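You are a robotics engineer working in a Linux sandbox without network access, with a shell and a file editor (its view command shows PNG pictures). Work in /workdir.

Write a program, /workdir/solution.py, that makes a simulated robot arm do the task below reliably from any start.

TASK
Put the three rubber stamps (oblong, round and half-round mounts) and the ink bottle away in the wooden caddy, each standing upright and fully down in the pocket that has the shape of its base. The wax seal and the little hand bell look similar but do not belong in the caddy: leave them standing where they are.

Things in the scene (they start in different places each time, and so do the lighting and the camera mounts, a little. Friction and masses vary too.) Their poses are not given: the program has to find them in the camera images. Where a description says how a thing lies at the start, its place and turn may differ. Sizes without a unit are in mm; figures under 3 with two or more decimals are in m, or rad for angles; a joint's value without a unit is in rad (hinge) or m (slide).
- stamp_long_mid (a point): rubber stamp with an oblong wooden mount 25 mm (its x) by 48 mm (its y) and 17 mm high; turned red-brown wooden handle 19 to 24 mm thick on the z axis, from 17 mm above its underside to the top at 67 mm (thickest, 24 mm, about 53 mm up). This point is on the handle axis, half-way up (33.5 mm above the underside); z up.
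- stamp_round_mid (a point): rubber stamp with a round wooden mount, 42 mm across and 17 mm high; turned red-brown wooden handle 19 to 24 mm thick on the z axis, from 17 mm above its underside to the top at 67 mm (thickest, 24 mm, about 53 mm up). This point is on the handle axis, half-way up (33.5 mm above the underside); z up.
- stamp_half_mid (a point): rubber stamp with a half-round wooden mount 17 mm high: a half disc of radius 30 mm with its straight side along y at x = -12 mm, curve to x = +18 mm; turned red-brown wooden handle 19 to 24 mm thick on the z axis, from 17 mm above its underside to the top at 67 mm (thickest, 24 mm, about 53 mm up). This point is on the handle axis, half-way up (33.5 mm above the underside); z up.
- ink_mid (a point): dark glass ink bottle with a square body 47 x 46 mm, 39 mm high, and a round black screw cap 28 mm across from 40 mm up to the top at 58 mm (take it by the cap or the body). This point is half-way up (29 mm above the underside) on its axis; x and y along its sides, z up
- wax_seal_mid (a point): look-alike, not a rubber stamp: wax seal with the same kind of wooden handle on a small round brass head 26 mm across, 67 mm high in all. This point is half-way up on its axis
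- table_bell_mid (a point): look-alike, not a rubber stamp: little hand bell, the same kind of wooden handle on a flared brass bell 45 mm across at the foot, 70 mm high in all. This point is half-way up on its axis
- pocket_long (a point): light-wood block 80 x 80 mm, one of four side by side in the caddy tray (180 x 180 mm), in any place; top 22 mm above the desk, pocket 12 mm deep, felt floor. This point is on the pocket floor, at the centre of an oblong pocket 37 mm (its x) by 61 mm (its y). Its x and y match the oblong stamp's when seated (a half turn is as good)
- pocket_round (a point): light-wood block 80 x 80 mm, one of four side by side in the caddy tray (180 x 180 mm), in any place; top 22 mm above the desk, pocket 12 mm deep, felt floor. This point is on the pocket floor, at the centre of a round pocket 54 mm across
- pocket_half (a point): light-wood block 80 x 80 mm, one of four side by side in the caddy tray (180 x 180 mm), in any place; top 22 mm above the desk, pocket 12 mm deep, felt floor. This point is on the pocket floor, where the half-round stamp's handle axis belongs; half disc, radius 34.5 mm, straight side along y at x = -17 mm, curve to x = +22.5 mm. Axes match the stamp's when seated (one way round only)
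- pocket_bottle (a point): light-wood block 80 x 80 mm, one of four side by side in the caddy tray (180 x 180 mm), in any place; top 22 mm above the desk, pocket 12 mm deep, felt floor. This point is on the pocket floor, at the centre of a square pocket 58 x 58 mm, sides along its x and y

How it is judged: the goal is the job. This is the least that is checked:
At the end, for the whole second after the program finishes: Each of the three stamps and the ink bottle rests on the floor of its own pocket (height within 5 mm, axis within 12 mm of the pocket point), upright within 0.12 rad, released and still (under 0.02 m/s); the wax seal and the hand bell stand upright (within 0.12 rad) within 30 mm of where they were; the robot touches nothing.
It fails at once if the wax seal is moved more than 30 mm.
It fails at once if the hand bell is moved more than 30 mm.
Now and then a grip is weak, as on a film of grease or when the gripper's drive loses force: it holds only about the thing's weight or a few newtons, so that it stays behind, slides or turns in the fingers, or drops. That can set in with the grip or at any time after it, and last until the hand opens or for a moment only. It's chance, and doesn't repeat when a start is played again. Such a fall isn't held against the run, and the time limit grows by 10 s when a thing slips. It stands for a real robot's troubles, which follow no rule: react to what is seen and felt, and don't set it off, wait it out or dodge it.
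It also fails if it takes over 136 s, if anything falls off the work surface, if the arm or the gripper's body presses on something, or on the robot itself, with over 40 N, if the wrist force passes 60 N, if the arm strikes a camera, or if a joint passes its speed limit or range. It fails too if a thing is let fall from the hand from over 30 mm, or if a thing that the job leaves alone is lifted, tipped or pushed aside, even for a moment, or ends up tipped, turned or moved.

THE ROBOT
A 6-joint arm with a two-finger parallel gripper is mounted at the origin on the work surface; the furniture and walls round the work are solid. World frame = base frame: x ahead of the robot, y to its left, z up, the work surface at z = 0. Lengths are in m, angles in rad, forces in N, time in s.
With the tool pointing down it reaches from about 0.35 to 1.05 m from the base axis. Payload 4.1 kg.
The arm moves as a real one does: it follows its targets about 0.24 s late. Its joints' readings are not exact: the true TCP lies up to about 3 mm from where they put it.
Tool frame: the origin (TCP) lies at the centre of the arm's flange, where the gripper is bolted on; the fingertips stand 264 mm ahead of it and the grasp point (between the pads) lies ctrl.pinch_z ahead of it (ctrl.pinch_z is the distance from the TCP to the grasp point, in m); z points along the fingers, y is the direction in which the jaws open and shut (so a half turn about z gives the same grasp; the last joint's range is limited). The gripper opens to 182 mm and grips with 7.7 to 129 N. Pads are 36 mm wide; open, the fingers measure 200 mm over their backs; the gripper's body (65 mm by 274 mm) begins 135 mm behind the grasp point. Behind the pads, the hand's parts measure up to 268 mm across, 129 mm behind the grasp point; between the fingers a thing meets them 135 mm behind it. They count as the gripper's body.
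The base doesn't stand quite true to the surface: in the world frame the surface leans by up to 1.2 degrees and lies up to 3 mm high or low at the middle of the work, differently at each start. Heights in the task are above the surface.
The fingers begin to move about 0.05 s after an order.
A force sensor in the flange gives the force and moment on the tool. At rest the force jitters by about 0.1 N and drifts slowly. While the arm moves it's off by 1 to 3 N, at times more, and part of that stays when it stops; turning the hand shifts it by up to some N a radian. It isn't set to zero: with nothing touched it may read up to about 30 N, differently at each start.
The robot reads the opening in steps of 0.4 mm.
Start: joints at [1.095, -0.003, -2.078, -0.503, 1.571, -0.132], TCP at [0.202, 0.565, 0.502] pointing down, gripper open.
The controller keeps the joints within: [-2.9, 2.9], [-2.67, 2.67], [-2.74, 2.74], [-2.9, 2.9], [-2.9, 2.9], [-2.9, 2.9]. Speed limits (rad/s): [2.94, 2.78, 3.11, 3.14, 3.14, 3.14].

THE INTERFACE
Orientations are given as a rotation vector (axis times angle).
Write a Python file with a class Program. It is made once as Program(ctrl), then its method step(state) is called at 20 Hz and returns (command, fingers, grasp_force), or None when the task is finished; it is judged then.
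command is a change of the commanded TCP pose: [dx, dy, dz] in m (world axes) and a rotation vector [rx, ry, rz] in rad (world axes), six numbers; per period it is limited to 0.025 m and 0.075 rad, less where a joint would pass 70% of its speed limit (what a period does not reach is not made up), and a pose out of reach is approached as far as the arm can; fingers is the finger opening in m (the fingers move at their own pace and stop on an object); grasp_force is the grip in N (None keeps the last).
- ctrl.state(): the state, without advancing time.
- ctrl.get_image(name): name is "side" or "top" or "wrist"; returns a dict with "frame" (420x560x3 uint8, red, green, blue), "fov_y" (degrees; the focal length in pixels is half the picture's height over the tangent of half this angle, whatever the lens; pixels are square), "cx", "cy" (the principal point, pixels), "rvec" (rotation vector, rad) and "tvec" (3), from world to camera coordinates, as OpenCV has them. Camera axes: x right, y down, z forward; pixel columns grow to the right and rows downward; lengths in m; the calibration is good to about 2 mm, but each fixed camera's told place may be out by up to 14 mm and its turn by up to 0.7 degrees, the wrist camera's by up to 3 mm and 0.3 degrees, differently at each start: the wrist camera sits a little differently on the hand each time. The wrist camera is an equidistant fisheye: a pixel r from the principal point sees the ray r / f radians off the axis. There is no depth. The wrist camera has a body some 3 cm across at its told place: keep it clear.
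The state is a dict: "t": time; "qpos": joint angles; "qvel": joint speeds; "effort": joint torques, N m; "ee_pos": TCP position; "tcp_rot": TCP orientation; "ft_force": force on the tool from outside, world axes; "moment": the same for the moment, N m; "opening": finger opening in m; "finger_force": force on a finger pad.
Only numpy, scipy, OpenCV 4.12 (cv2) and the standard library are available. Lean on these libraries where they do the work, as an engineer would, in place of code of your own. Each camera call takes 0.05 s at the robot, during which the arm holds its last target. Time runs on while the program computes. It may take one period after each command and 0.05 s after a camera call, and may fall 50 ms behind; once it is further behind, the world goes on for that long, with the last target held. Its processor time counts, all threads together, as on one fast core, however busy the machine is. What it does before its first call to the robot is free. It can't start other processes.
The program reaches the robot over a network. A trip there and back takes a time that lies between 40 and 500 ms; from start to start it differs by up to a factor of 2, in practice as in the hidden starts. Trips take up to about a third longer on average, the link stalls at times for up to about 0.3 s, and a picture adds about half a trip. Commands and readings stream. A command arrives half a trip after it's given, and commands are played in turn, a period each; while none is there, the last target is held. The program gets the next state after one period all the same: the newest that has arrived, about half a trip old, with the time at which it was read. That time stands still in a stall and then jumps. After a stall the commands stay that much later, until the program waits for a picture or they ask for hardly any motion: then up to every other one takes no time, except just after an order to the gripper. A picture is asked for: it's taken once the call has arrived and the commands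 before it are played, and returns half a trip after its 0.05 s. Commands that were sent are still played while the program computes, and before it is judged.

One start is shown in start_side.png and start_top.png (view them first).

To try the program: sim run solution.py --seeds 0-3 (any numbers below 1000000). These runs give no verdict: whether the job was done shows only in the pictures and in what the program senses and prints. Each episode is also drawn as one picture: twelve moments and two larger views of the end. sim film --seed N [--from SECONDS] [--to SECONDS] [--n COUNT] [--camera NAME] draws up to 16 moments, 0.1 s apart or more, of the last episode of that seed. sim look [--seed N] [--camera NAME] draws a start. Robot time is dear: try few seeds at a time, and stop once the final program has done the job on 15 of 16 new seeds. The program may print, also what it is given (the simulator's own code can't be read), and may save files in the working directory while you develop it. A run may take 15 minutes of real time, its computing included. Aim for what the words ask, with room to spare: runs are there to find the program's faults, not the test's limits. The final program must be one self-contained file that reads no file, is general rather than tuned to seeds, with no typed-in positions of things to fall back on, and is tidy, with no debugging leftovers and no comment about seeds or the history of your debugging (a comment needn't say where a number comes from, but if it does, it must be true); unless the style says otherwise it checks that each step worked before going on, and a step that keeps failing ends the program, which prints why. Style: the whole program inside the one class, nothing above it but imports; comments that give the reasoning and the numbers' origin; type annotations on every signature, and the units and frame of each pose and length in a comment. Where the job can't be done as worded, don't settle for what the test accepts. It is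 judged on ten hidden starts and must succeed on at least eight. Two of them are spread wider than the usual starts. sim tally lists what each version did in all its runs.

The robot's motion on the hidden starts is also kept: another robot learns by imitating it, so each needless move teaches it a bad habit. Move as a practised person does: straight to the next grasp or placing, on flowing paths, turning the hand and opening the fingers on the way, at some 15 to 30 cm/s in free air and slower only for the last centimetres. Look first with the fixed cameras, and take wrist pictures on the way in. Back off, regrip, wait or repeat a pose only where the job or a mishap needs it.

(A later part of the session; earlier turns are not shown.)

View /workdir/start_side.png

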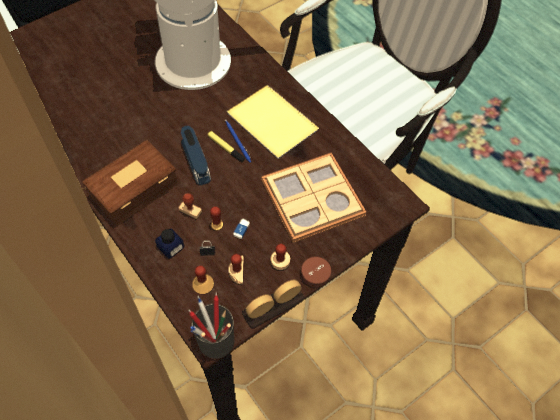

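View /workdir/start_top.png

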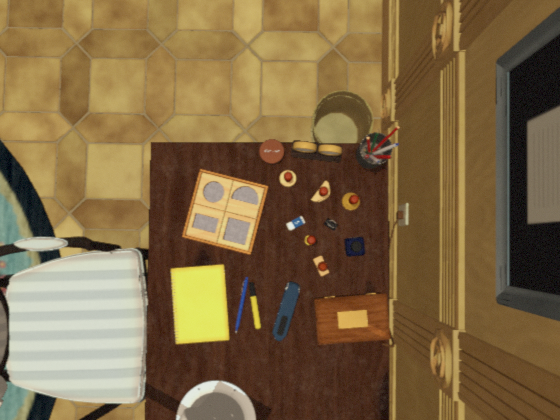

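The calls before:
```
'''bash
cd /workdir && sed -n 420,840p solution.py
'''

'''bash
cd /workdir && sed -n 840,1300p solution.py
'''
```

```text

    def stand_up(self, thing: "Program.Thing") -> Script:
        """Grip a tilted or lying thing with the jaws across its axis, and tip it upright."""
        axis = thing.fallen[:3, 2]
        tilt, heading = np.arccos(axis[2]), np.arctan2(axis[1], axis[0])
        # The grip point is `height` m up the axis. A lying bottle is taken by its body, where its weight is.
        by_body = thing is self.bottle and tilt > 1.0
        height, width = (0.028, 0.047) if by_body else (0.053, 0.028 if thing is self.bottle else 0.024)

        def grasp(yaw: float, lean: float, back: float = 0.0) -> np.ndarray:
            """Hand pose leaning `lean` rad toward the thing's top, tips 2.5 mm up, drawn `back` m."""
            point, gap = self.apply(thing.fallen, np.array([0, 0, height])), self.ground_gap(thing, thing.fallen)
            if gap < 0.007:                                 # it is on the desk, whose height is known better
                point[2], gap = point[2] - gap, 0.0
            room = point[2] - self.desk_z(point) - (self.RIM if self.off_caddy(point) < 0.02 else gap) - 0.0025
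            # The point lies `deep` behind the tips and `inside` the lower edge of the 36 mm pads.
            deep = min(0.014 if thing is not self.bottle else 0.007, room / (np.cos(lean) + np.sin(lean)))
            inside = min(0.018, (room - deep * np.cos(lean)) / max(np.sin(lean), 1e-3))
            side = np.sign(np.cos(yaw - heading))
            hand = np.r_[point, yaw, -side * lean]
            hand[:3] = self.apply(self.hand_frame(hand), np.array([-side * (0.018 - inside), 0, deep - back]))
            return hand

        # The more the hand leans now, the less it must lean the other way to stand the thing up.
        # It can lean 1.1 rad that way, and a thing let go within 0.3 rad of upright rocks onto its
        # base (by its proportions the oblong stamp topples at 0.5), so at most 1.4 rad may be left.
        self.opening = width + 0.018
        choices = list(product(self.hand[3] + self.wrap(heading - self.hand[3], np.pi) + np.pi * np.arange(-1, 2),
                               np.linspace(0, min(tilt, 0.7), 8)))
        hands = np.array([grasp(*choice, back) for back in (0.0, 0.06) for choice in choices])
        cramped = self.crowding(thing, hands, self.opening).reshape(2, -1).max(0)
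        best = np.argmin(2 * cramped + [0.3 * abs(yaw - self.hand[3]) - 2 * lean + 3 * (tilt - lean > 1.4)
                                        for yaw, lean in choices])
        if cramped[best] > 6:
            raise self.Failure(f"the {thing.name} has fallen where the hand has no room to take it")
        yaw, lean = choices[best]
        ready = grasp(yaw, lean, 0.06)
        yield from self.follow(self.route(ready, self.desk_z(ready) + self.CLEAR + 0.03))
        pose, quality = self.refit([*self.fallen_views, self.picture_of_fallen()], thing, thing.fallen,
                                   np.array([0.004, 0.004, 0.004, 0.1, 0.1, 0.1]))
        if quality < 0.4:
            raise self.Mishap(thing, "has moved since it was found")
        thing.fallen = pose
        # Creep in: the arm runs on for 0.35 s after a touch, and the fingers hardly give.
        yield from self.follow(self.line(grasp(yaw, lean, 0.03), 0.08, arrival=0.015), wait=False)
        met = yield from self.follow(self.line(grasp(yaw, lean), 0.012), feel=0.06)
        if met is not None and met > 0.005:
            raise self.Mishap(thing, "was met too soon by the fingers")
        yield from self.close(thing, width, 2.5 * self.GRIP)        # firmly, so that it cannot swing
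        thing.held, thing.fallen, self.load = np.linalg.inv(self.felt_frame()) @ pose, None, thing

        if tilt - lean <= 1.4:
            yield from self.put_down(thing, np.sign(np.cos(yaw - heading)) * min(tilt - lean, 1.1))
        else:
            self.count(self.Mishap(thing, "lies too cramped to be stood up from there"))
            yield from self.put_down(thing, self.hand[4], lying=True)

    def put_down(self, thing: "Program.Thing", pitch: float, lying: bool = False) -> Script:
        """Set the gripped thing on a bare part of the desk, with the hand at `pitch` (rad).

        The place is to suit the next grasp too: a leaning one if the thing is left `lying`.
        """
        others = np.array([self.pose_of(other)[:2, 3] for other in self.things.values() if other is not thing])
        sites = self.on_desk(self.overview, self.bare, 0.0)
        sites = sites[(cdist(sites, others).min(1) > 0.075) & (np.linalg.norm(sites, axis=1) > self.INNER)]
        if len(sites) == 0:
            raise self.Failure(f"there is no room to put the {thing.name} down")
        points = np.vstack([self.apply(thing.held, solid.points) for solid in thing.solids])    # tip frame
        hands = []
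        for yaw in self.hand[3] + np.arange(-15, 16) * np.pi / 10:
            hanging = self.apply(self.hand_frame(np.r_[0, 0, 0, yaw, pitch]), points)
            hands.append(np.c_[sites - hanging[:, :2].mean(0), self.desk_z(sites) - hanging[:, 2].min(),
                               np.full((len(sites), 2), [yaw, pitch])])
        hands = np.vstack(hands)
        later = np.c_[hands[:, :4], np.full(len(hands), -0.6 * np.sign(thing.held[0, 2]) * lying)]
        cost = (2 * sum(self.crowding(thing, poses, max(self.OPEN, self.width + 0.022)) for poses in (hands, later))
                + 2 * np.linalg.norm(hands[:, :2] - self.hand[:2], axis=1) + 0.3 * np.abs(hands[:, 3] - self.hand[3]))
        goal = hands[np.argmin(cost)]
        yield from self.follow(self.route(goal + [0, 0, 0.012, 0, 0], goal[2] + self.CLEAR + 0.02), feel=0.03)
        self.force = self.GRIP                              # so that it gives when it meets the desk
        yield from self.follow(self.line(goal, 0.02, arrival=0.012), feel=0.03)
        pose = self.felt_frame() @ thing.held
        yield from self.release()
        thing.rest, thing.lost_at = 0.0, pose[:2, 3]
        self.forget(thing.slot, np.r_[pose[:2, 3], np.arctan2(pose[1, 0], pose[0, 0])], [0.003, 0.003, 0.1])
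        # Rising takes the thing out between the open fingers; then the hand turns upright over it.
        yield from self.follow(self.line(self.hand + [0, 0, 0.065, 0, 0]), wait=False)
        yield from self.follow(self.line(np.r_[pose[:2, 3], self.desk_z(goal) + self.CLEAR + 0.02, goal[3], 0]))

    # --------------------------------------------------------------- arm and fingers

    def follow(self, plan: np.ndarray, aim: Callable[[], np.ndarray] | None = None,
               looks: dict[int, Callable[[], None]] | None = None, feel: float = 0.0, wait: bool = True) -> Script:
        """Play a plan of hand poses, and if `wait`, let the arm arrive.

        The `looks` run at their indices, and the plan's end is then bent to what `aim` gives.
        Within `feel` m of the end it stops on contact and returns the fingertips' height (m)
        over the goal; otherwise it returns None.
        """
        offset, old, new, since = np.zeros(5), np.zeros(5), np.zeros(5), 0
        forces, retried = [], False
        # A correction is to be complete 40 mm before the end, where the fingers reach a knob.
        low = int(np.argmax(np.linalg.norm(plan[:, :3] - plan[-1, :3], axis=1) < 0.04))
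        for i in range(len(plan) + 80 * wait):
            try:
                if looks and i in looks:
                    looks[i]()
                    if aim is not None:
                        old, new, since = offset, aim() - plan[-1], i
                if self.load is not None and self.state["opening"] < self.width - 0.004:
                    mishap = self.Mishap(self.load, "slipped out of the fingers", self.felt_frame()[:2, 3])
                    self.let_go()                           # shut fingers might come down on top of it
                    raise mishap
            except self.Mishap:
                yield from self.brake(plan[i:] + offset)
                raise
            offset = old + (new - old) * self.ease((i + 1 - since) / np.clip(low - since, 4, 16))
            error = self.felt_frame()[:3, 3] - (plan[-1] + new)[:3]
            # The sensor's zero wanders by up to 3 N in motion, so contact is a rise over its recent past.
            forces.append(self.state["ft_force"][2])
            if np.linalg.norm(error) < feel and i > 4 and forces[-1] - np.median(forces[-10:-2]) > 6:
                self.hand = np.r_[self.hand[:2], self.felt_frame()[2, 3], self.hand[3:]]
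                yield
                return error[2]
            if i >= len(plan) and np.linalg.norm(error) < 0.0025:       # the rest closes up as the fingers move
                return None
            if i >= len(plan) + 25 and not retried and np.abs(self.state["qvel"]).max() < 0.02:
                # The controller drops what exceeds a joint's speed; send the missing part again.
                retried, self.sent = True, self.frame(self.state["ee_pos"], self.state["tcp_rot"])
                start = np.r_[self.felt_frame()[:3, 3], self.hand[3:]]
                for share in np.linspace(0.1, 1, 10):
                    self.hand = start + share * (plan[-1] + new - start)
                    yield
            self.hand = plan[min(i, len(plan) - 1)] + offset
            yield
        if wait and np.linalg.norm(error) > 0.005:
            raise self.Failure(f"the arm stays {1000 * np.linalg.norm(error):.0f} mm from where it is sent")
        return None

    def brake(self, plan: np.ndarray) -> Script:
        """Come smoothly to rest along what is left of a plan, without going any lower."""
        path = np.vstack([self.hand, plan])
        path[:, 2] = np.maximum(path[:, 2], self.hand[2])
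        for at in np.cumsum([0.8, 0.6, 0.4, 0.2]):
            self.hand = np.array([np.interp(at, np.arange(len(path)), axis) for axis in path.T])
            yield

    def close(self, thing: "Program.Thing", width: float, force: float) -> Script:
        """Shut the fingers with `force` N, and check that they stop at about `width` m."""
        self.opening, self.force = 0.0, force
        touching = 0                                        # periods; a weak grip never reaches its force
        for _ in range(30):
            yield
            touching += self.state["finger_force"] > 1
            if self.state["finger_force"] > 0.7 * force or touching > 4 or self.state["opening"] < width - 0.006:
                break
        self.width = self.state["opening"]
        if abs(self.width - width) > 0.006:
            self.opening = self.width + 0.025
            raise self.Mishap(thing, "is not between the fingers")

    def let_go(self) -> None:
        """Order the fingers open and note that the hand is empty."""
        self.opening, self.force = max(self.OPEN, self.width + 0.022), self.GRIP
        self.load.held = self.load = None

    def release(self) -> Script:
        """Let go, and wait until the fingers are seen to part."""
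        self.let_go()
        for _ in range(40):
            yield
            if self.state["opening"] > self.width + 0.002:
                return
        raise self.Failure("the fingers do not open")

    # ------------------------------------------------------------------- planning

    def crowding(self, thing: "Program.Thing", hands: np.ndarray, opening: float = OPEN) -> np.ndarray:
        """For each hand pose at the thing, how badly it is cramped, in rad of turning worth avoiding it.

        The fingers are `opening` m apart. Touching something costs 4.
        """
        turns = Rotation.from_euler("ZXY", np.c_[hands[:, 3], np.full(len(hands), np.pi), hands[:, 4]]).as_matrix()

        def gap(points: np.ndarray) -> np.ndarray:
            """Least distance (m; negative inside) from world points to the hand."""
            local = np.abs((points @ turns - hands[:, None, :3] @ turns)[None] + [[[[0, 0, 0.07]]], [[[0, 0, 0.25]]]])
            # Half sizes (m, tip frame) of two boxes: the open fingers, and the body with the wrist.
            beyond = local - [[[[0.018, opening / 2 + 0.01, 0.07]]], [[[0.033, 0.137, 0.109]]]]
            return (np.linalg.norm(np.maximum(beyond, 0), axis=3) + np.minimum(beyond.max(3), 0)).min((0, 2), initial=1)

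        def column(xy: np.ndarray, heights: tuple[float, ...]) -> np.ndarray:
            """World points at these heights (m) above the desk, over each world x, y."""
            return np.vstack([np.c_[xy, self.desk_z(xy) + height] for height in heights])

        # Clutter is taken as 50 mm high. Only what is within the hand's reach needs checking.
        near = np.vstack([self.apply(self.pose_of(other), solid.points[::3]) for other in self.things.values()
                          if other is not thing for solid in other.solids]
                         + [column(self.on_desk(self.overview, self.clutter, 0.02), (0.02, 0.05))])
        reach = 0.07 + 0.3 * np.abs(hands[:, 4]).max()
        near = near[cdist(near[:, :2], hands[::7, :2]).min(1) < reach]
        # Most pens end 150 mm up (triangulated). The odd pencil is longer, so a wider berth is worth a little.
        cup = self.on_desk(self.overview, self.pen_cup, 0.08)
        near = np.vstack([near, column(cup + self.arc(35)[::2] / 1000, (0.05, 0.1, 0.15))])
        pens = column(cup, (0.185,))
        wall = (hands[:, 1] - 0.033 * np.abs(turns[:, 1, 0]) - 0.137 * np.abs(turns[:, 1, 1])
                - 0.36 * np.maximum(turns[:, 1, 2], 0) - self.WALL_Y)

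        # The arm, fitted to its joint readings: joint 5 is 316 mm behind the tips, 223 mm out from
        # joint 4 at right angles to the fingers, and 79 mm left of the arm's plane. Joint 4 must
        # stay 176 mm from the shoulder (at z = 312 mm), and off the desk and the arm's column.
        wrist = hands[:, :3] - 0.316 * turns[:, :, 2]
        radius = np.hypot(wrist[:, 0], wrist[:, 1])
        slope = np.arctan2(-np.sum(turns[:, :2, 2] * wrist[:, :2], axis=1) / radius, -turns[:, 2, 2])
        out = np.sqrt(np.maximum(radius ** 2 - 0.079 ** 2, 0)) - 0.223 * np.cos(slope)
        up = wrist[:, 2] + 0.223 * np.sin(slope)
        arm = np.minimum.reduce([np.hypot(out, up - 0.312) - 0.186, up - 0.22, out - 0.15])
        # The last joint stands at the arm's heading less the yaw, and has 2.9 rad each way.
        heading = np.arctan2(wrist[:, 1], wrist[:, 0]) - 0.079 / radius
        last = 2.7 - 0.3 * np.abs(hands[:, 4]) - np.abs(heading - hands[:, 3])
        # Weights (rad per m, the last per rad) and how far each margin is missed.
        shortfalls = [(250, 0.016 - gap(near)), (60, 0.085 - gap(pens)), (200, -wall), (300, -arm), (100, -last)]
        return sum(weight * np.maximum(shortfall, 0) for weight, shortfall in shortfalls)

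    def choose_turns(self, thing: "Program.Thing") -> tuple[float, float, float]:
        """The hand's yaw for taking, its yaw for placing, and its pitch (rad): little turning, and room."""
        spot, seat = self.mean[thing.slot], self.seat_spot(thing)
        # Handles and cap are round, so any yaw grips them; only the turn on the way is prescribed.
        yaws = self.hand[3] + np.arange(-70, 71) * np.pi / 36
        if thing.period:
            turns = self.wrap(seat[2] - spot[2], thing.period) + thing.period * np.arange(-2, 3)
        else:
            turns = np.arange(-6, 7) * np.pi / 12
        places = [self.standing(where, rest + self.grip_height(thing))[:3, 3]       # of the fingertips
                  for where, rest in ((spot, thing.rest), (seat, self.FLOOR))]
        options = []
        # Nearer the base than the upright hand can get, a slight lean keeps the wrist further out.
        for pitch in (0.0,) if np.hypot(*spot[:2]) > self.INNER else (-0.15, 0.0, 0.15):
            taking, placing = (
                self.crowding(thing, np.c_[np.tile(tips, (len(yaws), 1)), yaws, np.full(len(yaws), pitch)])
                for tips in places)
            cost = ((taking + 0.7 * np.abs(yaws - self.hand[3]))[:, None] + np.abs(turns) + abs(pitch)
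                    + np.interp(yaws[:, None] + turns, yaws, placing, left=1e3, right=1e3))
            i, j = np.unravel_index(np.argmin(cost), cost.shape)
            options.append((cost[i, j], yaws[i], yaws[i] + turns[j], pitch))
        return min(options)[1:]

    def route(self, goal: np.ndarray, height: float, bend: float = 0.0, arrival: float = 0.035) -> np.ndarray:
        """Hand poses, one per period, from here to the goal: up, across at world z `height` (m), down.

        The corners are rounded and the turn is made on the way. `bend` (m) bows the path to its left.
        """
        start, u = self.hand, np.linspace(0, 1, 40)
        span = goal[:2] - start[:2]
        length = max(np.linalg.norm(span), 1e-6)
        ends = np.array([start[2], goal[2]])
        high = np.maximum(height, ends)                     # world z over the start and over the goal
        # Parabolic corners up to 45 mm high and 70 mm long have the hand within 10 mm of full
        # height by the time it has gone the 20 mm to a close neighbour.
        rise, run = np.minimum(high - ends, 0.045), min(0.07 / length, 0.5)
        across = np.r_[0 * u, run * u ** 2, run + (1 - 2 * run) * u, 1 - run * (1 - u) ** 2, 1 + 0 * u]
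        below = np.r_[np.linspace(high[0] - ends[0], rise[0], 40), rise[0] * (1 - u) ** 2, 0 * u,
                      rise[1] * u ** 2, np.linspace(rise[1], high[1] - ends[1], 40)]
        bow = bend * np.sin(np.pi * across)[:, None] * [-span[1], span[0]] / length
        level = high[0] + (high[1] - high[0]) * self.ease(across)
        # Rising from rest, joint friction swings the hand some 7 mm inward (measured); lead against that.
        risen = np.maximum.accumulate(below[0] - below)
        outward = start[:2] / np.hypot(*start[:2])
        lead = np.outer(0.006 * (1 - np.exp(-risen / 0.008)) * (1 - self.ease(across)), outward)
        path = np.c_[start[:2] + across[:, None] * span + bow + lead, level - below]
        distance = np.r_[0, np.cumsum(np.linalg.norm(np.diff(path, axis=0), axis=1) + 1e-7)]
        # The turn is spread over the three middle stretches, so that the upright ends have none.
        share = np.clip((distance - distance[40]) / (distance[159] - distance[40]), 0, 1)
        share = (share + self.ease(share)) / 2
        return self.timed(np.c_[path, start[3:] + share[:, None] * (goal[3:] - start[3:])], self.SPEED, arrival)

    def line(self, goal: np.ndarray, speed: float = SPEED, arrival: float = 0.035) -> np.ndarray:
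        """Hand poses, one per period, straight from here to the goal."""
        return self.timed(np.array([self.hand, goal]), speed, arrival)

    def timed(self, path: np.ndarray, speed: float, arrival: float) -> np.ndarray:
        """Resample a path of hand poses to one per period, at up to `speed`, ending at `arrival` (m/s)."""
        # Turns count as lengths: yaw such that top speed is top turn rate, pitch by the arc of the
        # wrist, 0.4 m behind the tips.
        weights = np.array([1, 1, 1, self.SPEED / self.TURN_RATE, 0.4])
        distance = np.r_[0, np.cumsum(np.linalg.norm(np.diff(path, axis=0) * weights, axis=1) + 1e-7)]
        s = np.linspace(0, distance[-1], 200)
        path = np.stack([np.interp(s, distance, axis) for axis in path.T], 1)
        direction = gaussian_filter1d(np.gradient(path[:, :3], s, axis=0), 2, axis=0, mode="nearest")
        curvature = np.linalg.norm(np.gradient(direction, s, axis=0), axis=1) + 1e-6
        limit = np.minimum(np.sqrt(self.ACCELERATION / curvature), arrival + 4 * (s[-1] - s)).clip(0, speed)
        limit[0] = 0.01
        # The squared speed may change by twice the acceleration per length, going either way.
        gain = 2 * self.ACCELERATION * s
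        squared = np.minimum(np.minimum.accumulate(limit ** 2 - gain) + gain,
                             np.minimum.accumulate((limit ** 2 + gain)[::-1])[::-1] - gain)
        pace = np.sqrt(np.maximum(squared, 1e-4))
        clock = np.r_[0, np.cumsum(2 * np.diff(s) / (pace[1:] + pace[:-1]))]
        ticks = np.linspace(0, clock[-1], int(np.ceil(clock[-1] / self.PERIOD)) + 1)[1:]
        return np.stack([np.interp(ticks, clock, axis) for axis in path.T], 1)

    @staticmethod
    def ease(share: Any) -> Any:
        """Smooth step from 0 to 1."""
        share = np.clip(share, 0, 1)
        return share * share * (3 - 2 * share)

    # ------------------------------------------------------------------- the survey

    def survey(self, view: "Program.View") -> None:
        """Find the desk, the caddy, the six things, the pen cup and the clutter in the top picture."""
        scale = view.matrix[0, 0] / view.pose[2, 3]         # pixels per m on the desk
        self.find_caddy(view, scale)
        # Things and their glare cut the desk's brown into pieces: take the large ones and the caddy.
        brown = cv2.morphologyEx(np.uint8(cv2.blur(view.maps["desk"], (5, 5)) > 0.6), cv2.MORPH_OPEN, np.ones((9, 9)))
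        pieces = cv2.findContours(brown, cv2.RETR_EXTERNAL, cv2.CHAIN_APPROX_SIMPLE)[0]
        largest = max(map(cv2.contourArea, pieces))
        border = np.vstack([piece for piece in pieces if cv2.contourArea(piece) > 0.15 * largest]
                           + [cv2.findNonZero(self.caddy_mask(view))])
        desk = cv2.fillConvexPoly(np.zeros_like(brown), cv2.convexHull(border), 1)
        # Things near the edge lean out over it in the picture, the tall pen cup most.
        on_top, near_top = (cv2.dilate(desk, np.ones((n, n))) for n in (21, 51))

        # The pen cup is the large dark grey patch with red in it; its pens are not knobs.
        black, red = (cv2.GaussianBlur(view.maps[c] * near_top, (0, 0), 0.022 * scale) for c in ("black", "red"))
        self.pen_cup = cv2.minMaxLoc(black * np.minimum(red, black / 4))[3]     # pixel
        knobs = self.peaks(view.maps["red"] * on_top, 0.024 * scale, 9)
        knobs = self.on_desk(view, knobs[np.linalg.norm(knobs - self.pen_cup, axis=1) > 0.05 * scale], 0.05)
        handled = [thing for thing in self.things.values() if thing is not self.bottle]
        if len(knobs) < len(handled):
            raise self.Failure("the top picture does not show the five wooden handles")

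        def best_fit(thing: "Program.Thing", xy: np.ndarray) -> tuple[float, float, float, float]:
            """The evidence for a thing at world x, y (m), and the spot with the yaw that gives most."""
            return max((self.evidence(view, thing.solids, self.standing(np.r_[xy, yaw])), *xy, yaw)
                       for yaw in np.arange(0, max(thing.period, 0.1), np.pi / 12))

        # Each handled thing is tried at each knob; the names are then shared out as fits best.
        fits = np.array([[best_fit(thing, xy) for xy in knobs] for thing in handled])
        for i, j in zip(*linear_sum_assignment(fits[:, :, 0], maximize=True)):
            self.forget(handled[i].slot, fits[i, j, 1:], [0.05, 0.05, 0.3])
        if not self.track(view, self.caddy, reach=0.008):
            raise self.Failure("the caddy is not recognised in the top picture")
        unsure = [thing for thing in handled if not self.track(view, thing, reach=0.008)]
        # The stapler and a pen are blue too, but long. The other blue patches are tried in turn.
        _, labels, boxes, _ = cv2.connectedComponentsWithStats(np.uint8(view.maps["glass"] > 0.3))
        short = boxes[:, 2:4].max(1)[labels] < 0.115 * scale
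        glass = self.on_desk(view, self.peaks(view.maps["blue"] * on_top * short, 0.06 * scale, 4), 0.03)
        for fit in sorted((best_fit(self.bottle, xy) for xy in glass), reverse=True):
            self.forget(self.bottle.slot, fit[1:], [0.05, 0.05, 0.3])
            if self.track(view, self.bottle, reach=0.008):
                break
        else:
            unsure.append(self.bottle)
        for thing in unsure:                                # left to the wrist camera to find
            thing.lost_at = np.median(knobs, axis=0)

        # Whatever else is not desk-coloured is clutter. Its outlines, and places on bare desk
        # 45 mm from it, are kept as pixels, since the camera's error is learnt only later.
        things = cv2.dilate(np.uint8(self.cover(view) > -0.5), np.ones((7, 7)))
        other = np.uint8((view.maps["desk"] < 0.5) | (view.maps["red"] > 0.5)) * desk * (1 - things)
        other = cv2.morphologyEx(other, cv2.MORPH_OPEN, np.ones((3, 3)))
        room = cv2.distanceTransform(desk * (1 - other), cv2.DIST_L2, 3)
        self.bare = 8 * np.argwhere(room[::8, ::8] > 0.045 * scale)[:, ::-1]
        other *= 1 - cv2.dilate(self.caddy_mask(view), np.ones((7, 7)))
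        self.clutter = np.vstack(cv2.findContours(other, cv2.RETR_LIST, cv2.CHAIN_APPROX_NONE)[0])[::3, 0]
        self.overview = view

    def find_caddy(self, view: "Program.View", scale: float) -> None:
        """Find the caddy as four felt patches in a square, and which pocket lies in which block.

        `scale` is the picture's pixels per m on the desk.
        """
        framed = cv2.blur(view.maps["light"] * (1 - view.maps["grey"]), (int(0.09 * scale),) * 2) > 0.3
        patches = self.on_desk(view, self.peaks(view.maps["grey"] * framed, 0.05 * scale, 16), self.RIM)
        square = self.SPACING * np.sqrt([1, 1, 1, 1, 2, 2])
        fits = [(np.abs(np.sort(pdist(four)) - square).max(), np.array(four)) for four in combinations(patches, 4)]
        error, four = min(fits, key=lambda fit: fit[0], default=(1.0, None))
        if error > 0.025:                                   # m; the half disc is off its block's centre
            raise self.Failure("the caddy's four pockets are not in the top picture")
        self.desk_origin = four.mean(0)
        yaw = np.angle(-np.sum(((four - self.desk_origin) @ [1, 1j]) ** 4)) / 4
        self.forget(self.caddy.slot, np.r_[self.desk_origin, yaw], [0.05, 0.05, 0.2])

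        def pocket(name: str, block: np.ndarray) -> "Program.Solid":
            """The named thing's pocket, for a block at this pose in the caddy's frame."""
            points = self.prism(self.pocket_plans[name], 1000 * self.FLOOR, 1000 * self.RIM)
            return self.Solid(self.apply(block, points), "grey", hollow=True)

        # Poses in the caddy's frame of the four blocks, each turned all four ways.
        blocks = [[self.frame(np.r_[centre, 0], [0, 0, quarter * np.pi / 2]) for quarter in range(4)]
                  for centre in self.SPACING / 2 * np.array([[1, 1], [1, -1], [-1, -1], [-1, 1]])]
        names = list(self.pocket_plans)
        scores = np.array([[[self.evidence(view, [pocket(name, block)], self.pose_of(self.caddy))
                             for block in turns] for turns in blocks] for name in names])
        for i, j in zip(*linear_sum_assignment(scores.max(2), maximize=True)):
            quarter = int(np.argmax(scores[i, j]))
            self.caddy.solids.append(pocket(names[i], blocks[j][quarter]))
            # The half disc's circle is centred in its block; the stamp's axis is 12 mm from there.
            axis = np.array([0.012 * (names[i] == "half-round stamp"), 0, 0])
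            self.things[names[i]].seat = np.r_[self.apply(blocks[j][quarter], axis)[:2], quarter * np.pi / 2]

    @staticmethod
    def peaks(image: np.ndarray, size: float, count: int, least: float = 0.03) -> np.ndarray:
        """Pixels of the `count` strongest blobs about `size` pixels across and of contrast over `least`."""
        blob = cv2.GaussianBlur(image, (0, 0), size / 3) - cv2.GaussianBlur(image, (0, 0), size / 1.5)
        top = cv2.dilate(blob, np.ones((int(size) | 1,) * 2))
        rows, columns = np.nonzero((blob == top) & (blob > least))
        return np.c_[columns, rows][np.argsort(-blob[rows, columns])[:count]]

    # --------------------------------------------------------- pictures and fitting

    def picture(self, camera: str = "wrist") -> "Program.View":
        """Take a picture."""
        return self.make_view(camera, self.ctrl.get_image(camera), self.state["opening"])

    def picture_of_fallen(self) -> "Program.View":
        """A wrist picture in which wood counts even when unlit, as the sides of a fallen mount are."""
        view = self.picture()
        view.maps["wood"] = np.maximum(view.maps["wood"], view.maps["shaded wood"])
        return view
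```

```text
        return view

    def make_view(self, camera: str, shot: dict, opening: float) -> "Program.View":
        """Turn a camera's answer into a view with soft maps of the colours that matter."""
        focal = shot["frame"].shape[0] / 2 / np.tan(np.radians(shot["fov_y"]) / 2)
        view = self.View(camera, np.linalg.inv(self.frame(shot["tvec"], shot["rvec"])),
                         np.array([[focal, 0, shot["cx"]], [0, focal, shot["cy"]], [0, 0, 1]]), opening)
        image = (shot["frame"][:self.HAND_ROW] if camera == "wrist" else shot["frame"]).astype(np.float32)

        def ramp(values: np.ndarray, zero: float, one: float) -> np.ndarray:
            """0 at `zero`, 1 at `one`, linear between."""
            return np.clip((values - zero) / (one - zero), 0, 1)

        # Log ratios of the channels hardly change in the hand's shadow. Read off pictures: red over
        # green is 0.6 to 1.1 on handles, 0.4 on the desk and under 0.3 on light wood; green over
        # blue is 0.85 on brass, 0.35 on wood and desk, 0.05 on felt and under -0.15 on the glass.
        red, green, blue = cv2.split(cv2.log(cv2.GaussianBlur(image, (3, 3), 0.7) + 4))
        redness, yellowness = red - green, green - blue
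        brown = (redness > 0.25) & (redness < 0.6) & (yellowness < 0.55) & (green < 4.5)
        light, flush = (channel - float(np.median(channel[::4, ::4][brown[::4, ::4]]))
                        for channel in (green, redness))                     # both against the desk
        # In shadow and haze the desk is darker and greyer, and so are the things that stand there.
        ground = np.float32((light < 0.15) & (redness > 0.1) & (flush < 0.05))
        dimming, fading = (np.minimum(cv2.blur(channel * ground, (55, 55)) / (cv2.blur(ground, (55, 55)) + 0.05), 0)
                           for channel in (light, flush))
        is_red = ramp(flush - fading + 0.12 * ramp(light, 0, 0.5), 0.08, 0.33)       # gloss pales the knobs
        neutral = ramp(yellowness, 0.3, 0.12)
        pale, dark = ramp(light - dimming, 0.25, 0.85) * (1 - is_red), ramp(light, 0.85, 0.25)
        view.maps = {"red": is_red,
                     "light": ramp(light, 0.1, 0.6),
                     "brass": pale * ramp(yellowness, 0.4, 0.8),
                     "wood": pale * (1 - neutral) * ramp(yellowness, 0.95, 0.55),
                     "shaded wood": ramp(flush, -0.05, -0.15) * (1 - neutral) * ramp(yellowness, 0.95, 0.55),
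                     "grey": neutral * ramp(light, -0.3, 0.1),
                     "blue": dark * ramp(yellowness, 0.06, -0.18) * ramp(redness, -0.45, -0.25),
                     "black": (dark * ramp(yellowness, -0.18, 0.06) * ramp(yellowness, 0.45, 0.3)
                               * ramp(redness, 0.3, 0.15)),
                     # Glare can warm glass and cap by 0.3, so their outlines get wide ramps.
                     "glass": dark * ramp(yellowness, 0.25, -0.15),
                     "cap": dark * ramp(yellowness, -0.25, 0.15) * ramp(redness, 0.45, 0.25),
                     "desk": brown.astype(np.float32)}
        # Joint readings put each picture out by a little of its own, and differently from place to
        # place, so the caddy's spot is allowed to drift as well (m and rad).
        self.forget(self.SHOT, np.zeros(6), [0.0005] * 3 + [0.001] * 3)
        self.cov[self.caddy.slot, self.caddy.slot] += np.diag([0.0003, 0.0003, 0.002]) ** 2
        if self.overview is not None:
            # Over the caddy, glare and the hand's shadow spoil colours, but fewer need telling apart:
            # what is dark is glass or a handle, and what is neither that nor felt is wood.
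            inside, warm = self.caddy_mask(view), ramp(redness, 0.28, 0.4)
            shade = inside * ramp(light, 1.0, 0.3)
            for colour, here in (("glass", shade * (1 - warm)), ("red", shade * warm),
                                 ("wood", inside * (1 - neutral) * (1 - shade * warm) * (1 - is_red))):
                view.maps[colour] = np.maximum(view.maps[colour], here)
        return view

    def caddy_mask(self, view: "Program.View") -> np.ndarray:
        """Image that is 1 within the caddy's outline and 0 elsewhere."""
        pose = np.linalg.inv(self.camera_pose(view)) @ self.pose_of(self.caddy)
        blank = np.zeros(view.maps["red"].shape, np.uint8)
        return cv2.fillPoly(blank, [self.polygon(view, self.caddy.solids[0], pose)], 1)

    def forget(self, slot: slice, mean: Any, spread: Any) -> None:
        """Start a part of the filter's state afresh with these means and standard deviations."""
        self.mean[slot] = mean
        self.cov[slot, :] = self.cov[:, slot] = 0
        self.cov[slot, slot] = np.diag(np.square(spread))

    def track(self, view: "Program.View", thing: "Program.Thing | None", reach: float | None = None,
              whole: bool = True) -> bool:
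        """Fit a standing thing's outlines (None: the fingers') and update the filter.

        The search reaches `reach` m, or as far as the filter is unsure. Returns whether the
        picture bore the fit out, for the `whole` thing or else for one of its solids; if it did
        not, the filter stays as it was.
        """
        solids = self.fingers(view.opening) if thing is None else thing.solids
        before, size = self.mean.copy(), len(self.mean)
        # Each solid may also look shifted (0.3 pixel) and grown or shrunk (0.7 pixel) by itself.
        prior = np.diag(np.r_[np.zeros(size), np.tile([0.3, 0.3, 0.7], len(solids)) ** -2.0])
        prior[:size, :size] = np.linalg.inv(self.cov)
        change = np.zeros(len(prior))
        for turn in range(3):
            pose, eye = self.hand_in(view) if thing is None else self.pose_of(thing), self.camera_pose(view)
            if turn < 2:
                cover = self.cover(view) if thing in (None, self.caddy) else self.cover(view, thing, pose)
            edges = [self.edge_points(view, solid, pose, cover) for solid in solids]
            points, _, normals, across = (np.vstack(part) for part in zip(*edges))
            if len(points) < 15:
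                self.mean = before
                return False
            # How far each outline point moves along its normal (pixels) with each unknown.
            owner = np.repeat(np.arange(len(solids)), [len(edge[0]) for edge in edges])
            rows = np.zeros((len(points), len(prior)))
            rows[:, self.CAMERAS[view.camera]] = -across
            rows[np.arange(len(points))[:, None], size + 3 * owner[:, None] + [0, 1, 2]] = np.c_[normals, 1 + 0 * owner]
            if thing is not None:
                shift = across[:, :3] @ eye[:3, :3].T
                spin = np.cross(self.apply(eye, points) - pose[:3, 3], shift)
                rows[:, self.SHOT] = -across
                rows[:, thing.slot] = np.c_[shift[:, :2], spin[:, 2] * (thing.period > 0)]
                rows[:, self.DESK] = (shift[:, 2:] * np.r_[1, pose[:2, 3] - self.desk_origin]
                                      + np.c_[0 * owner, -spin[:, 1], spin[:, 0]])
            jump = np.zeros(2)
            if turn == 0:
                spread = np.sqrt(np.sum(rows[:, :size] @ self.cov * rows[:, :size], axis=1).max())
                scale = view.matrix[0, 0] / np.linalg.norm(pose[:3, 3] - eye[:3, 3])
                jump = self.best_jump(view, solids, edges, min(reach * scale if reach else 3.5 * spread, 45))
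            offset, strength = self.edge_offsets(view, solids, edges, jump)
            wanted = offset + normals @ jump + rows[:, :size] @ change[:size]
            change, information, good = self.solve(prior, rows, wanted, offset, strength)
            self.mean = before + change[:size]
        # A tilted thing fits one of its two solids only. Full pockets hide much of the caddy.
        shares = [good[owner == i].mean() for i in range(len(solids)) if np.sum(owner == i) > 8]
        fits = good.mean() >= 0.6 and (thing is self.caddy or min(shares, default=0) >= 0.35)
        if not (fits or not whole and max(shares, default=0) > 0.75):
            self.mean = before
            return False
        self.cov = np.linalg.inv(information)[:size, :size]
        return True

    def refit(self, views: list["Program.View"], thing: "Program.Thing", guess: np.ndarray,
              spread: np.ndarray) -> tuple[np.ndarray, float]:
        """Fit a thing's world pose in all six ways, outside the filter.

        `spread` is how far the guess may be out: a shift (m) and a turn (rad) in the thing's frame.
        Returns the pose and the share of its outline that the pictures bear out.
        """
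        prior = np.diag(np.r_[spread, np.full(len(thing.solids), 0.7)] ** -2.0)
        change, pose = np.zeros(len(prior)), guess
        for _ in range(5):
            rows, found = [], []
            for view in views:
                cover, eye = self.cover(view, thing, pose), np.linalg.inv(pose) @ self.camera_pose(view)
                edges = [self.edge_points(view, solid, pose, cover) for solid in thing.solids]
                for i, (points, _, _, across) in enumerate(edges):
                    shift = across[:, :3] @ eye[:3, :3].T
                    growth = np.tile(np.eye(len(edges))[i], (len(points), 1))
                    rows.append(np.c_[shift, np.cross(self.apply(eye, points), shift), growth])
                found.append(self.edge_offsets(view, thing.solids, edges, np.zeros(2)))
            rows, (offset, strength) = np.vstack(rows), np.hstack(found)
            if len(rows) < 15:
                return guess, 0.0
            rows[:, 5] *= thing.period > 0
            change, _, good = self.solve(prior, rows, offset + rows[:, :6] @ change[:6], offset, strength)
            pose = guess @ self.frame(change[:3], change[3:6])
        return pose, float(good.mean())

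    @staticmethod
    def solve(prior: np.ndarray, rows: np.ndarray, wanted: np.ndarray, offset: np.ndarray,
              strength: np.ndarray) -> tuple[np.ndarray, np.ndarray, np.ndarray]:
        """Least squares for `rows @ change = wanted` (pixels) under a prior information matrix.

        Returns the change, the information after it, and which points lie on a clear edge.
        """
        miss = offset / 2
        for _ in range(3):
            # Edges are good to 0.7 pixel; Cauchy weights drop the points that found another edge.
            weight = np.clip(2 * strength - 0.4, 0, 1) / (1 + miss ** 2) / 0.7 ** 2
            information = prior + rows.T @ (rows * weight[:, None])
            change = np.linalg.solve(information, rows.T @ (weight * wanted))
            miss = wanted - rows @ change
        return change, information, (strength > 0.3) & (np.abs(miss) < 1.5)

    def edge_points(self, view: "Program.View", solid: "Program.Solid", pose: np.ndarray,
                    cover: np.ndarray) -> tuple[np.ndarray, ...]:
        """Unhidden outline points of a solid at a world pose, about 3 pixels apart.

        Returns their camera-frame places (m), pixels, outward normals, and how they move along
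        those normals (pixels) with a shift and a turn in the camera's frame.
        """
        corners = self.outline(view, solid, np.linalg.inv(self.camera_pose(view)) @ pose)
        corners = np.vstack([corners, corners[:1]])
        run = np.r_[0, np.cumsum(np.linalg.norm(np.diff(self.project(view, corners)[0], axis=0), axis=1))]
        stops = np.linspace(0, run[-1], int(np.clip(run[-1] / 3, 16, 80)), endpoint=False)
        points = np.stack([np.interp(stops, run, axis) for axis in corners.T], 1)
        pixels, slope = self.project(view, points)
        along = np.roll(pixels, -1, 0) - np.roll(pixels, 1, 0)
        normals = along[:, ::-1] * [1, -1] / (np.linalg.norm(along, axis=1)[:, None] + 1e-9)
        normals *= np.sign(np.sum(normals * (pixels - pixels.mean(0))))
        # A point counts as hidden within 3.5 mm of anything higher, or of the picture's edge.
        margin = 0.0035 * view.matrix[0, 0] / np.linalg.norm(points[0]) * np.array([[1, 0], [0, 1], [-1, 0], [0, -1]])
        above = cv2.remap(cover, np.float32(pixels[:, None] + margin), None, cv2.INTER_NEAREST, borderValue=1).max(1)
        seen = above < self.apply(pose, solid.points)[:, 2].max() + 0.003
        return points[seen], pixels[seen], normals[seen], np.einsum("ni,nij->nj", normals, slope)[seen]

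    @staticmethod
    def sample(image: np.ndarray, pixels: np.ndarray) -> np.ndarray:
        """Bilinear samples of an image at a 2-D array of pixels, which may be empty."""
        if pixels.size == 0:
            return np.zeros(pixels.shape[:2])
        return cv2.remap(image, pixels.astype(np.float32), None, cv2.INTER_LINEAR)

    def best_jump(self, view: "Program.View", solids: list, edges: list, reach: float) -> np.ndarray:
        """The shift of up to `reach` pixels that lays the solids' outlines best on their edges."""
        steps = np.arange(-12, 13) * max(reach / 12, 0.25)
        jumps = np.stack(np.meshgrid(steps, steps), -1).reshape(-1, 2)
        contrast = np.zeros(len(jumps))
        for solid, (_, pixels, normals, _) in zip(solids, edges):
            image, places = view.maps[solid.colour], pixels[::2] + jumps[:, None]
            step = max(2.0, reach / 12) * normals[::2]
            # Of jumps that fit equally well the smallest is the likeliest.
            contrast += np.sum(self.sample(image, places - step) - self.sample(image, places + step)
                               - 1e-3 * np.linalg.norm(jumps, axis=1)[:, None], axis=1)
        return jumps[np.argmax(contrast)]

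    def edge_offsets(self, view: "Program.View", solids: list, edges: list, jump: np.ndarray) -> np.ndarray:
        """Two rows: pixels along each point's normal to where its colour falls off, and that fall."""
        steps = np.arange(-6, 6.1, 0.5)
        profile = np.vstack([
            self.sample(view.maps[solid.colour], (pixels + jump)[:, None] + normals[:, None] * steps[:, None])
            for solid, (_, pixels, normals, _) in zip(solids, edges)])
        fall = np.maximum(-gaussian_filter1d(profile, 1.5, axis=1, order=1, mode="nearest"), 0)
        peak = np.argmax(fall * np.exp(-(steps / 5) ** 2), axis=1)
        fall *= np.abs(steps - steps[peak][:, None]) <= 1.5
        return np.array([fall @ steps / (fall.sum(1) + 1e-6), fall.sum(1)])

    def evidence(self, view: "Program.View", solids: list, pose: np.ndarray) -> float:
        """Pixels of the right colour against those of the wrong, under solids at a world pose."""
        pose = np.linalg.inv(self.camera_pose(view)) @ pose
        polygons = [self.polygon(view, solid, pose) for solid in solids]
        low = np.maximum(np.vstack(polygons).min(0), 0)
        high = np.maximum(np.vstack(polygons).max(0) + 1, low)
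        patches = [view.maps[solid.colour][low[1]:high[1], low[0]:high[0]] for solid in solids]
        if patches[0].size == 0:
            return 0.0
        owner = np.full(patches[0].shape, 255, np.uint8)
        for i in np.argsort([-np.linalg.norm(self.apply(pose, solid.points).mean(0)) for solid in solids]):
            cv2.fillPoly(owner, [polygons[i] - low], int(i))
        return sum(float((2.5 * patch[owner == i] - 1).sum()) for i, patch in enumerate(patches))

    def cover(self, view: "Program.View", special: "Program.Thing | None" = None,
              pose: np.ndarray | None = None) -> np.ndarray:
        """Image of the world z (m) of the highest solid at each pixel, or -1 where there is none.

        Lost things are left out. The `special` thing is drawn at the given world pose.
        """
        poses = {thing: self.pose_of(thing) if thing.held is None else self.hand_in(view) @ thing.held
                 for thing in self.things.values() if thing.lost_at is None} | ({special: pose} if special else {})
        parts = [(at, solid) for thing, at in poses.items() for solid in thing.solids]
        if view.camera == "wrist":
            parts += [(self.hand_in(view), finger) for finger in self.fingers(view.opening)]
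        tops = [self.apply(at, solid.points)[:, 2].max() for at, solid in parts]
        to_camera = np.linalg.inv(self.camera_pose(view))
        image = np.full(view.maps["red"].shape, -1, np.float32)
        for i in np.argsort(tops):
            at, solid = to_camera @ parts[i][0], parts[i][1]
            if self.apply(at, solid.points)[:, 2].min() > 0.05:     # m in front of the camera
                cv2.fillPoly(image, [self.polygon(view, solid, at)], tops[i])
        return image

    # ------------------------------------------------------------------- geometry

    @staticmethod
    def frame(position: Any, turn: Any = (0, 0, 0)) -> np.ndarray:
        """Pose from a position (m) and a rotation vector (rad)."""
        pose = np.eye(4)
        pose[:3, :3] = cv2.Rodrigues(np.array(turn, float))[0]
        pose[:3, 3] = position
        return pose

    @staticmethod
    def apply(pose: np.ndarray, points: np.ndarray) -> np.ndarray:
        """Points (m) carried from a pose's own frame into its parent frame."""
        return points @ pose[:3, :3].T + pose[:3, 3]

    @staticmethod
    def wrap(angle: float, period: float) -> float:
        """The angle (rad) brought to within half a period of zero."""
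        return (angle + period / 2) % period - period / 2

    def hand_frame(self, hand: np.ndarray) -> np.ndarray:
        """World pose of the tip frame for a hand pose."""
        return self.frame(hand[:3], Rotation.from_euler("ZXY", [hand[3], np.pi, hand[4]]).as_rotvec())

    def felt_frame(self) -> np.ndarray:
        """World pose of the tip frame as the joints last reported it."""
        return self.frame(self.state["ee_pos"], self.state["tcp_rot"]) @ self.frame([0, 0, self.TIPS])

    def hand_in(self, view: "Program.View") -> np.ndarray:
        """World pose of the tip frame when a wrist picture was taken."""
        shot = self.mean[self.SHOT]
        return view.pose @ self.frame(shot[:3], shot[3:]) @ self.tips_in_camera

    def camera_pose(self, view: "Program.View") -> np.ndarray:
        """World pose of a view's camera with its estimated error taken out."""
        error = self.mean[self.CAMERAS[view.camera]] + self.mean[self.SHOT]
        return view.pose @ self.frame(error[:3], error[3:])

    def desk_z(self, xy: np.ndarray) -> Any:
        """World z (m) of the desk under world x, y."""
        desk = self.mean[self.DESK]
        return desk[0] + (xy[..., :2] - self.desk_origin) @ desk[1:]

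    def standing(self, spot: np.ndarray, rest: float = 0.0) -> np.ndarray:
        """World pose of a thing upright at a spot, with its underside `rest` m above the desk."""
        _, along_x, along_y = self.mean[self.DESK]
        lean = self.frame([spot[0], spot[1], self.desk_z(spot)], [along_y, -along_x, 0])
        return lean @ self.frame([0, 0, rest], [0, 0, spot[2]])

    def pose_of(self, thing: "Program.Thing") -> np.ndarray:
        """World pose of a thing at rest, as now believed."""
        return self.standing(self.mean[thing.slot], thing.rest) if thing.fallen is None else thing.fallen

    def seat_spot(self, thing: "Program.Thing") -> np.ndarray:
        """Spot of the thing's pocket."""
        xy = self.apply(self.pose_of(self.caddy), np.r_[thing.seat[:2], 0])[:2]
        return np.r_[xy, self.mean[self.caddy.slot][2] + thing.seat[2]]

    @staticmethod
    def project(view: "Program.View", points: np.ndarray) -> tuple[np.ndarray, np.ndarray]:
        """Pixels of camera-frame points (m), and their derivatives by a shift and a turn."""
        zero, points = np.zeros(3), np.ascontiguousarray(points)[:, None]
        if view.camera == "wrist":
            pixels, slope = cv2.fisheye.projectPoints(points, zero, zero, view.matrix, np.zeros(4))
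            columns = [11, 12, 13, 8, 9, 10]
        else:
            pixels, slope = cv2.projectPoints(points, zero, zero, view.matrix, None)
            columns = [3, 4, 5, 0, 1, 2]
        return pixels[:, 0], slope[:, columns].reshape(-1, 2, 6)

    def on_desk(self, view: "Program.View", pixels: Any, height: float) -> np.ndarray:
        """World x, y (m) at which the pixels' rays pass `height` m above the desk."""
        pixels = np.array(pixels, float).reshape(-1, 1, 2)
        if len(pixels) == 0:
            return np.zeros((0, 2))
        lens = cv2.fisheye if view.camera == "wrist" else cv2
        flat = lens.undistortPoints(pixels, view.matrix, np.zeros(4))[:, 0]
        camera = self.camera_pose(view)
        rays, eye = np.c_[flat, np.ones(len(flat))] @ camera[:3, :3].T, camera[:3, 3]
        sink = rays[:, 2] - rays[:, :2] @ self.mean[self.DESK][1:]
        return eye[:2] + rays[:, :2] * ((self.desk_z(eye) + height - eye[2]) / sink)[:, None]

    def outline(self, view: "Program.View", solid: "Program.Solid", pose: np.ndarray) -> np.ndarray:
        """Camera-frame points (m) round the solid's outline; `pose` is the solid's in that frame."""
        points = self.apply(pose, solid.points)
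        if not solid.hollow:
            pixels = self.project(view, points)[0].astype(np.float32)
            return points[cv2.convexHull(pixels, returnPoints=False)[:, 0]]
        # The felt ends at the floor's edge where the wall faces the camera, and elsewhere at the rim.
        floor, rim = (np.stack([ring, np.roll(ring, -1, 0)], 1) for ring in np.split(points, 2))
        outward = np.cross(floor[:, 1] - floor[:, 0], rim[:, 0] - floor[:, 0])
        return np.where((np.sum(outward * floor[:, 0], axis=1) > 0)[:, None, None], floor, rim).reshape(-1, 3)

    def polygon(self, view: "Program.View", solid: "Program.Solid", pose: np.ndarray) -> np.ndarray:
        """The solid's outline in whole pixels; `pose` is the solid's in the camera's frame."""
        return np.rint(self.project(view, self.outline(view, solid, pose))[0]).astype(np.int32)

    # --------------------------------------------------------------------- models

    def build_models(self) -> None:
        """The things' shapes and the filter. Sizes (mm) are given, profiles read off wrist pictures."""
        def handle(neck: float, foot: float, lift: float = 0.0) -> "Program.Solid":
            """A handle of radius `neck` at height `foot`, its knob raised by `lift` (mm, thing's frame)."""
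            knob = [(11.2, 47), (12, 53), (11.3, 59), (9.3, 64), (6.5, 67)]
            return self.Solid(self.turned([(neck, foot)] + [(r, z + lift) for r, z in knob]), "red")

        def mount(plan: np.ndarray) -> "Program.Solid":
            """A stamp's mount from its plan (mm, thing's frame); the wood starts above the rubber."""
            return self.Solid(self.prism(plan, 3, 17), "wood")

        quarter = np.pi / 2
        shapes = {
            "oblong stamp": ([handle(5, 17), mount(self.box(25, 48, 2))], np.pi),
            "round stamp": ([handle(9.5, 17), mount(self.arc(21))], 0.0),
            "half-round stamp": ([handle(9.5, 17), mount(self.arc(30, -12, quarter))], 2 * np.pi),
            "ink bottle": ([self.Solid(self.turned([(14, 40), (14, 58)]), "cap"),
                            self.Solid(self.prism(self.box(47, 46, 5), 1, 37), "glass")], quarter),
            "wax seal": ([handle(9.5, 17), self.Solid(self.turned([(13, 0), (13, 8)]), "brass")], 0.0),
            "hand bell": ([handle(9.5, 28, 3), self.Solid(self.turned([(22.5, 0), (22, 3), (10, 28)]), "brass")], 0.0),
            "caddy": ([self.Solid(self.prism(self.box(180, 180, 1), 0, 16), "light")], quarter),
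        }
        starts = self.DESK.stop + 3 * np.arange(len(shapes))
        self.things = {name: self.Thing(name, solids, slice(start, start + 3), period)
                       for start, (name, (solids, period)) in zip(starts, shapes.items())}
        self.caddy, self.bottle = self.things.pop("caddy"), self.things["ink bottle"]
        # Plans (mm) about the block's centre; the half disc's straight side is 5 mm behind it.
        self.pocket_plans = {"oblong stamp": self.box(37, 61), "round stamp": self.arc(27),
                             "half-round stamp": self.arc(34.5, 0, np.arccos(-5 / 34.5)),
                             "ink bottle": self.box(58, 58)}

        # Standard deviations (m, rad): about half the limits given for the cameras and the desk,
        # the desk's height allowing for the joints' error too.
        spread = np.r_[[0.0015] * 3, [0.003] * 3, [0.008] * 3, [0.007] * 3, [0.001] * 6,
                       0.003, 0.012, 0.012, np.ones(3 * len(shapes))]
        self.mean, self.cov = np.zeros(len(spread)), np.diag(spread ** 2)
        self.desk_origin = np.zeros(2)      # world x, y (m) at which DESK's height holds

    def fingers(self, opening: float) -> list["Program.Solid"]:
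        """The two fingers in the tip frame (m): 36 mm wide, their thickness read off wrist pictures."""
        one = np.array([[x, opening / 2 + y, z] for thick, z in ((0.0085, 0.0), (0.013, -0.115))
                        for x in (-0.018, 0.018) for y in (0, thick)])
        return [self.Solid(one * [1, side, 1], "grey") for side in (-1, 1)]

    @staticmethod
    def turned(profile: list[tuple[float, float]]) -> np.ndarray:
        """Points (m) of a body of revolution from its (radius, height) profile in mm."""
        a = np.linspace(0, 2 * np.pi, 24, endpoint=False)
        return np.vstack([np.c_[r * np.cos(a), r * np.sin(a), np.full(24, z)] for r, z in profile]) / 1000

    @staticmethod
    def prism(plan: np.ndarray, low: float, high: float) -> np.ndarray:
        """Points (m) of a prism from its plan and two heights in mm: the lower ring, then the upper."""
        return np.vstack([np.c_[plan, np.full(len(plan), z)] for z in (low, high)]) / 1000

    @staticmethod
    def box(x: float, y: float, corner: float = 0.0) -> np.ndarray:
        """Plan (mm), anticlockwise, of an x by y rectangle with corners rounded to a radius."""
        a = np.repeat(np.arange(4), 3) * np.pi / 2 + np.tile([0.01, 0.785, 1.56], 4)
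        rim = np.c_[np.cos(a), np.sin(a)]
        return np.sign(rim) * (np.array([x, y]) / 2 - corner) + corner * rim

    @staticmethod
    def arc(radius: float, centre: float = 0.0, half_angle: float = np.pi) -> np.ndarray:
        """Plan (mm), anticlockwise, of a disc or of its part about +x, centred at x = centre."""
        a = np.linspace(-half_angle, half_angle, 25)
        return np.c_[centre + radius * np.cos(a), radius * np.sin(a)]
```

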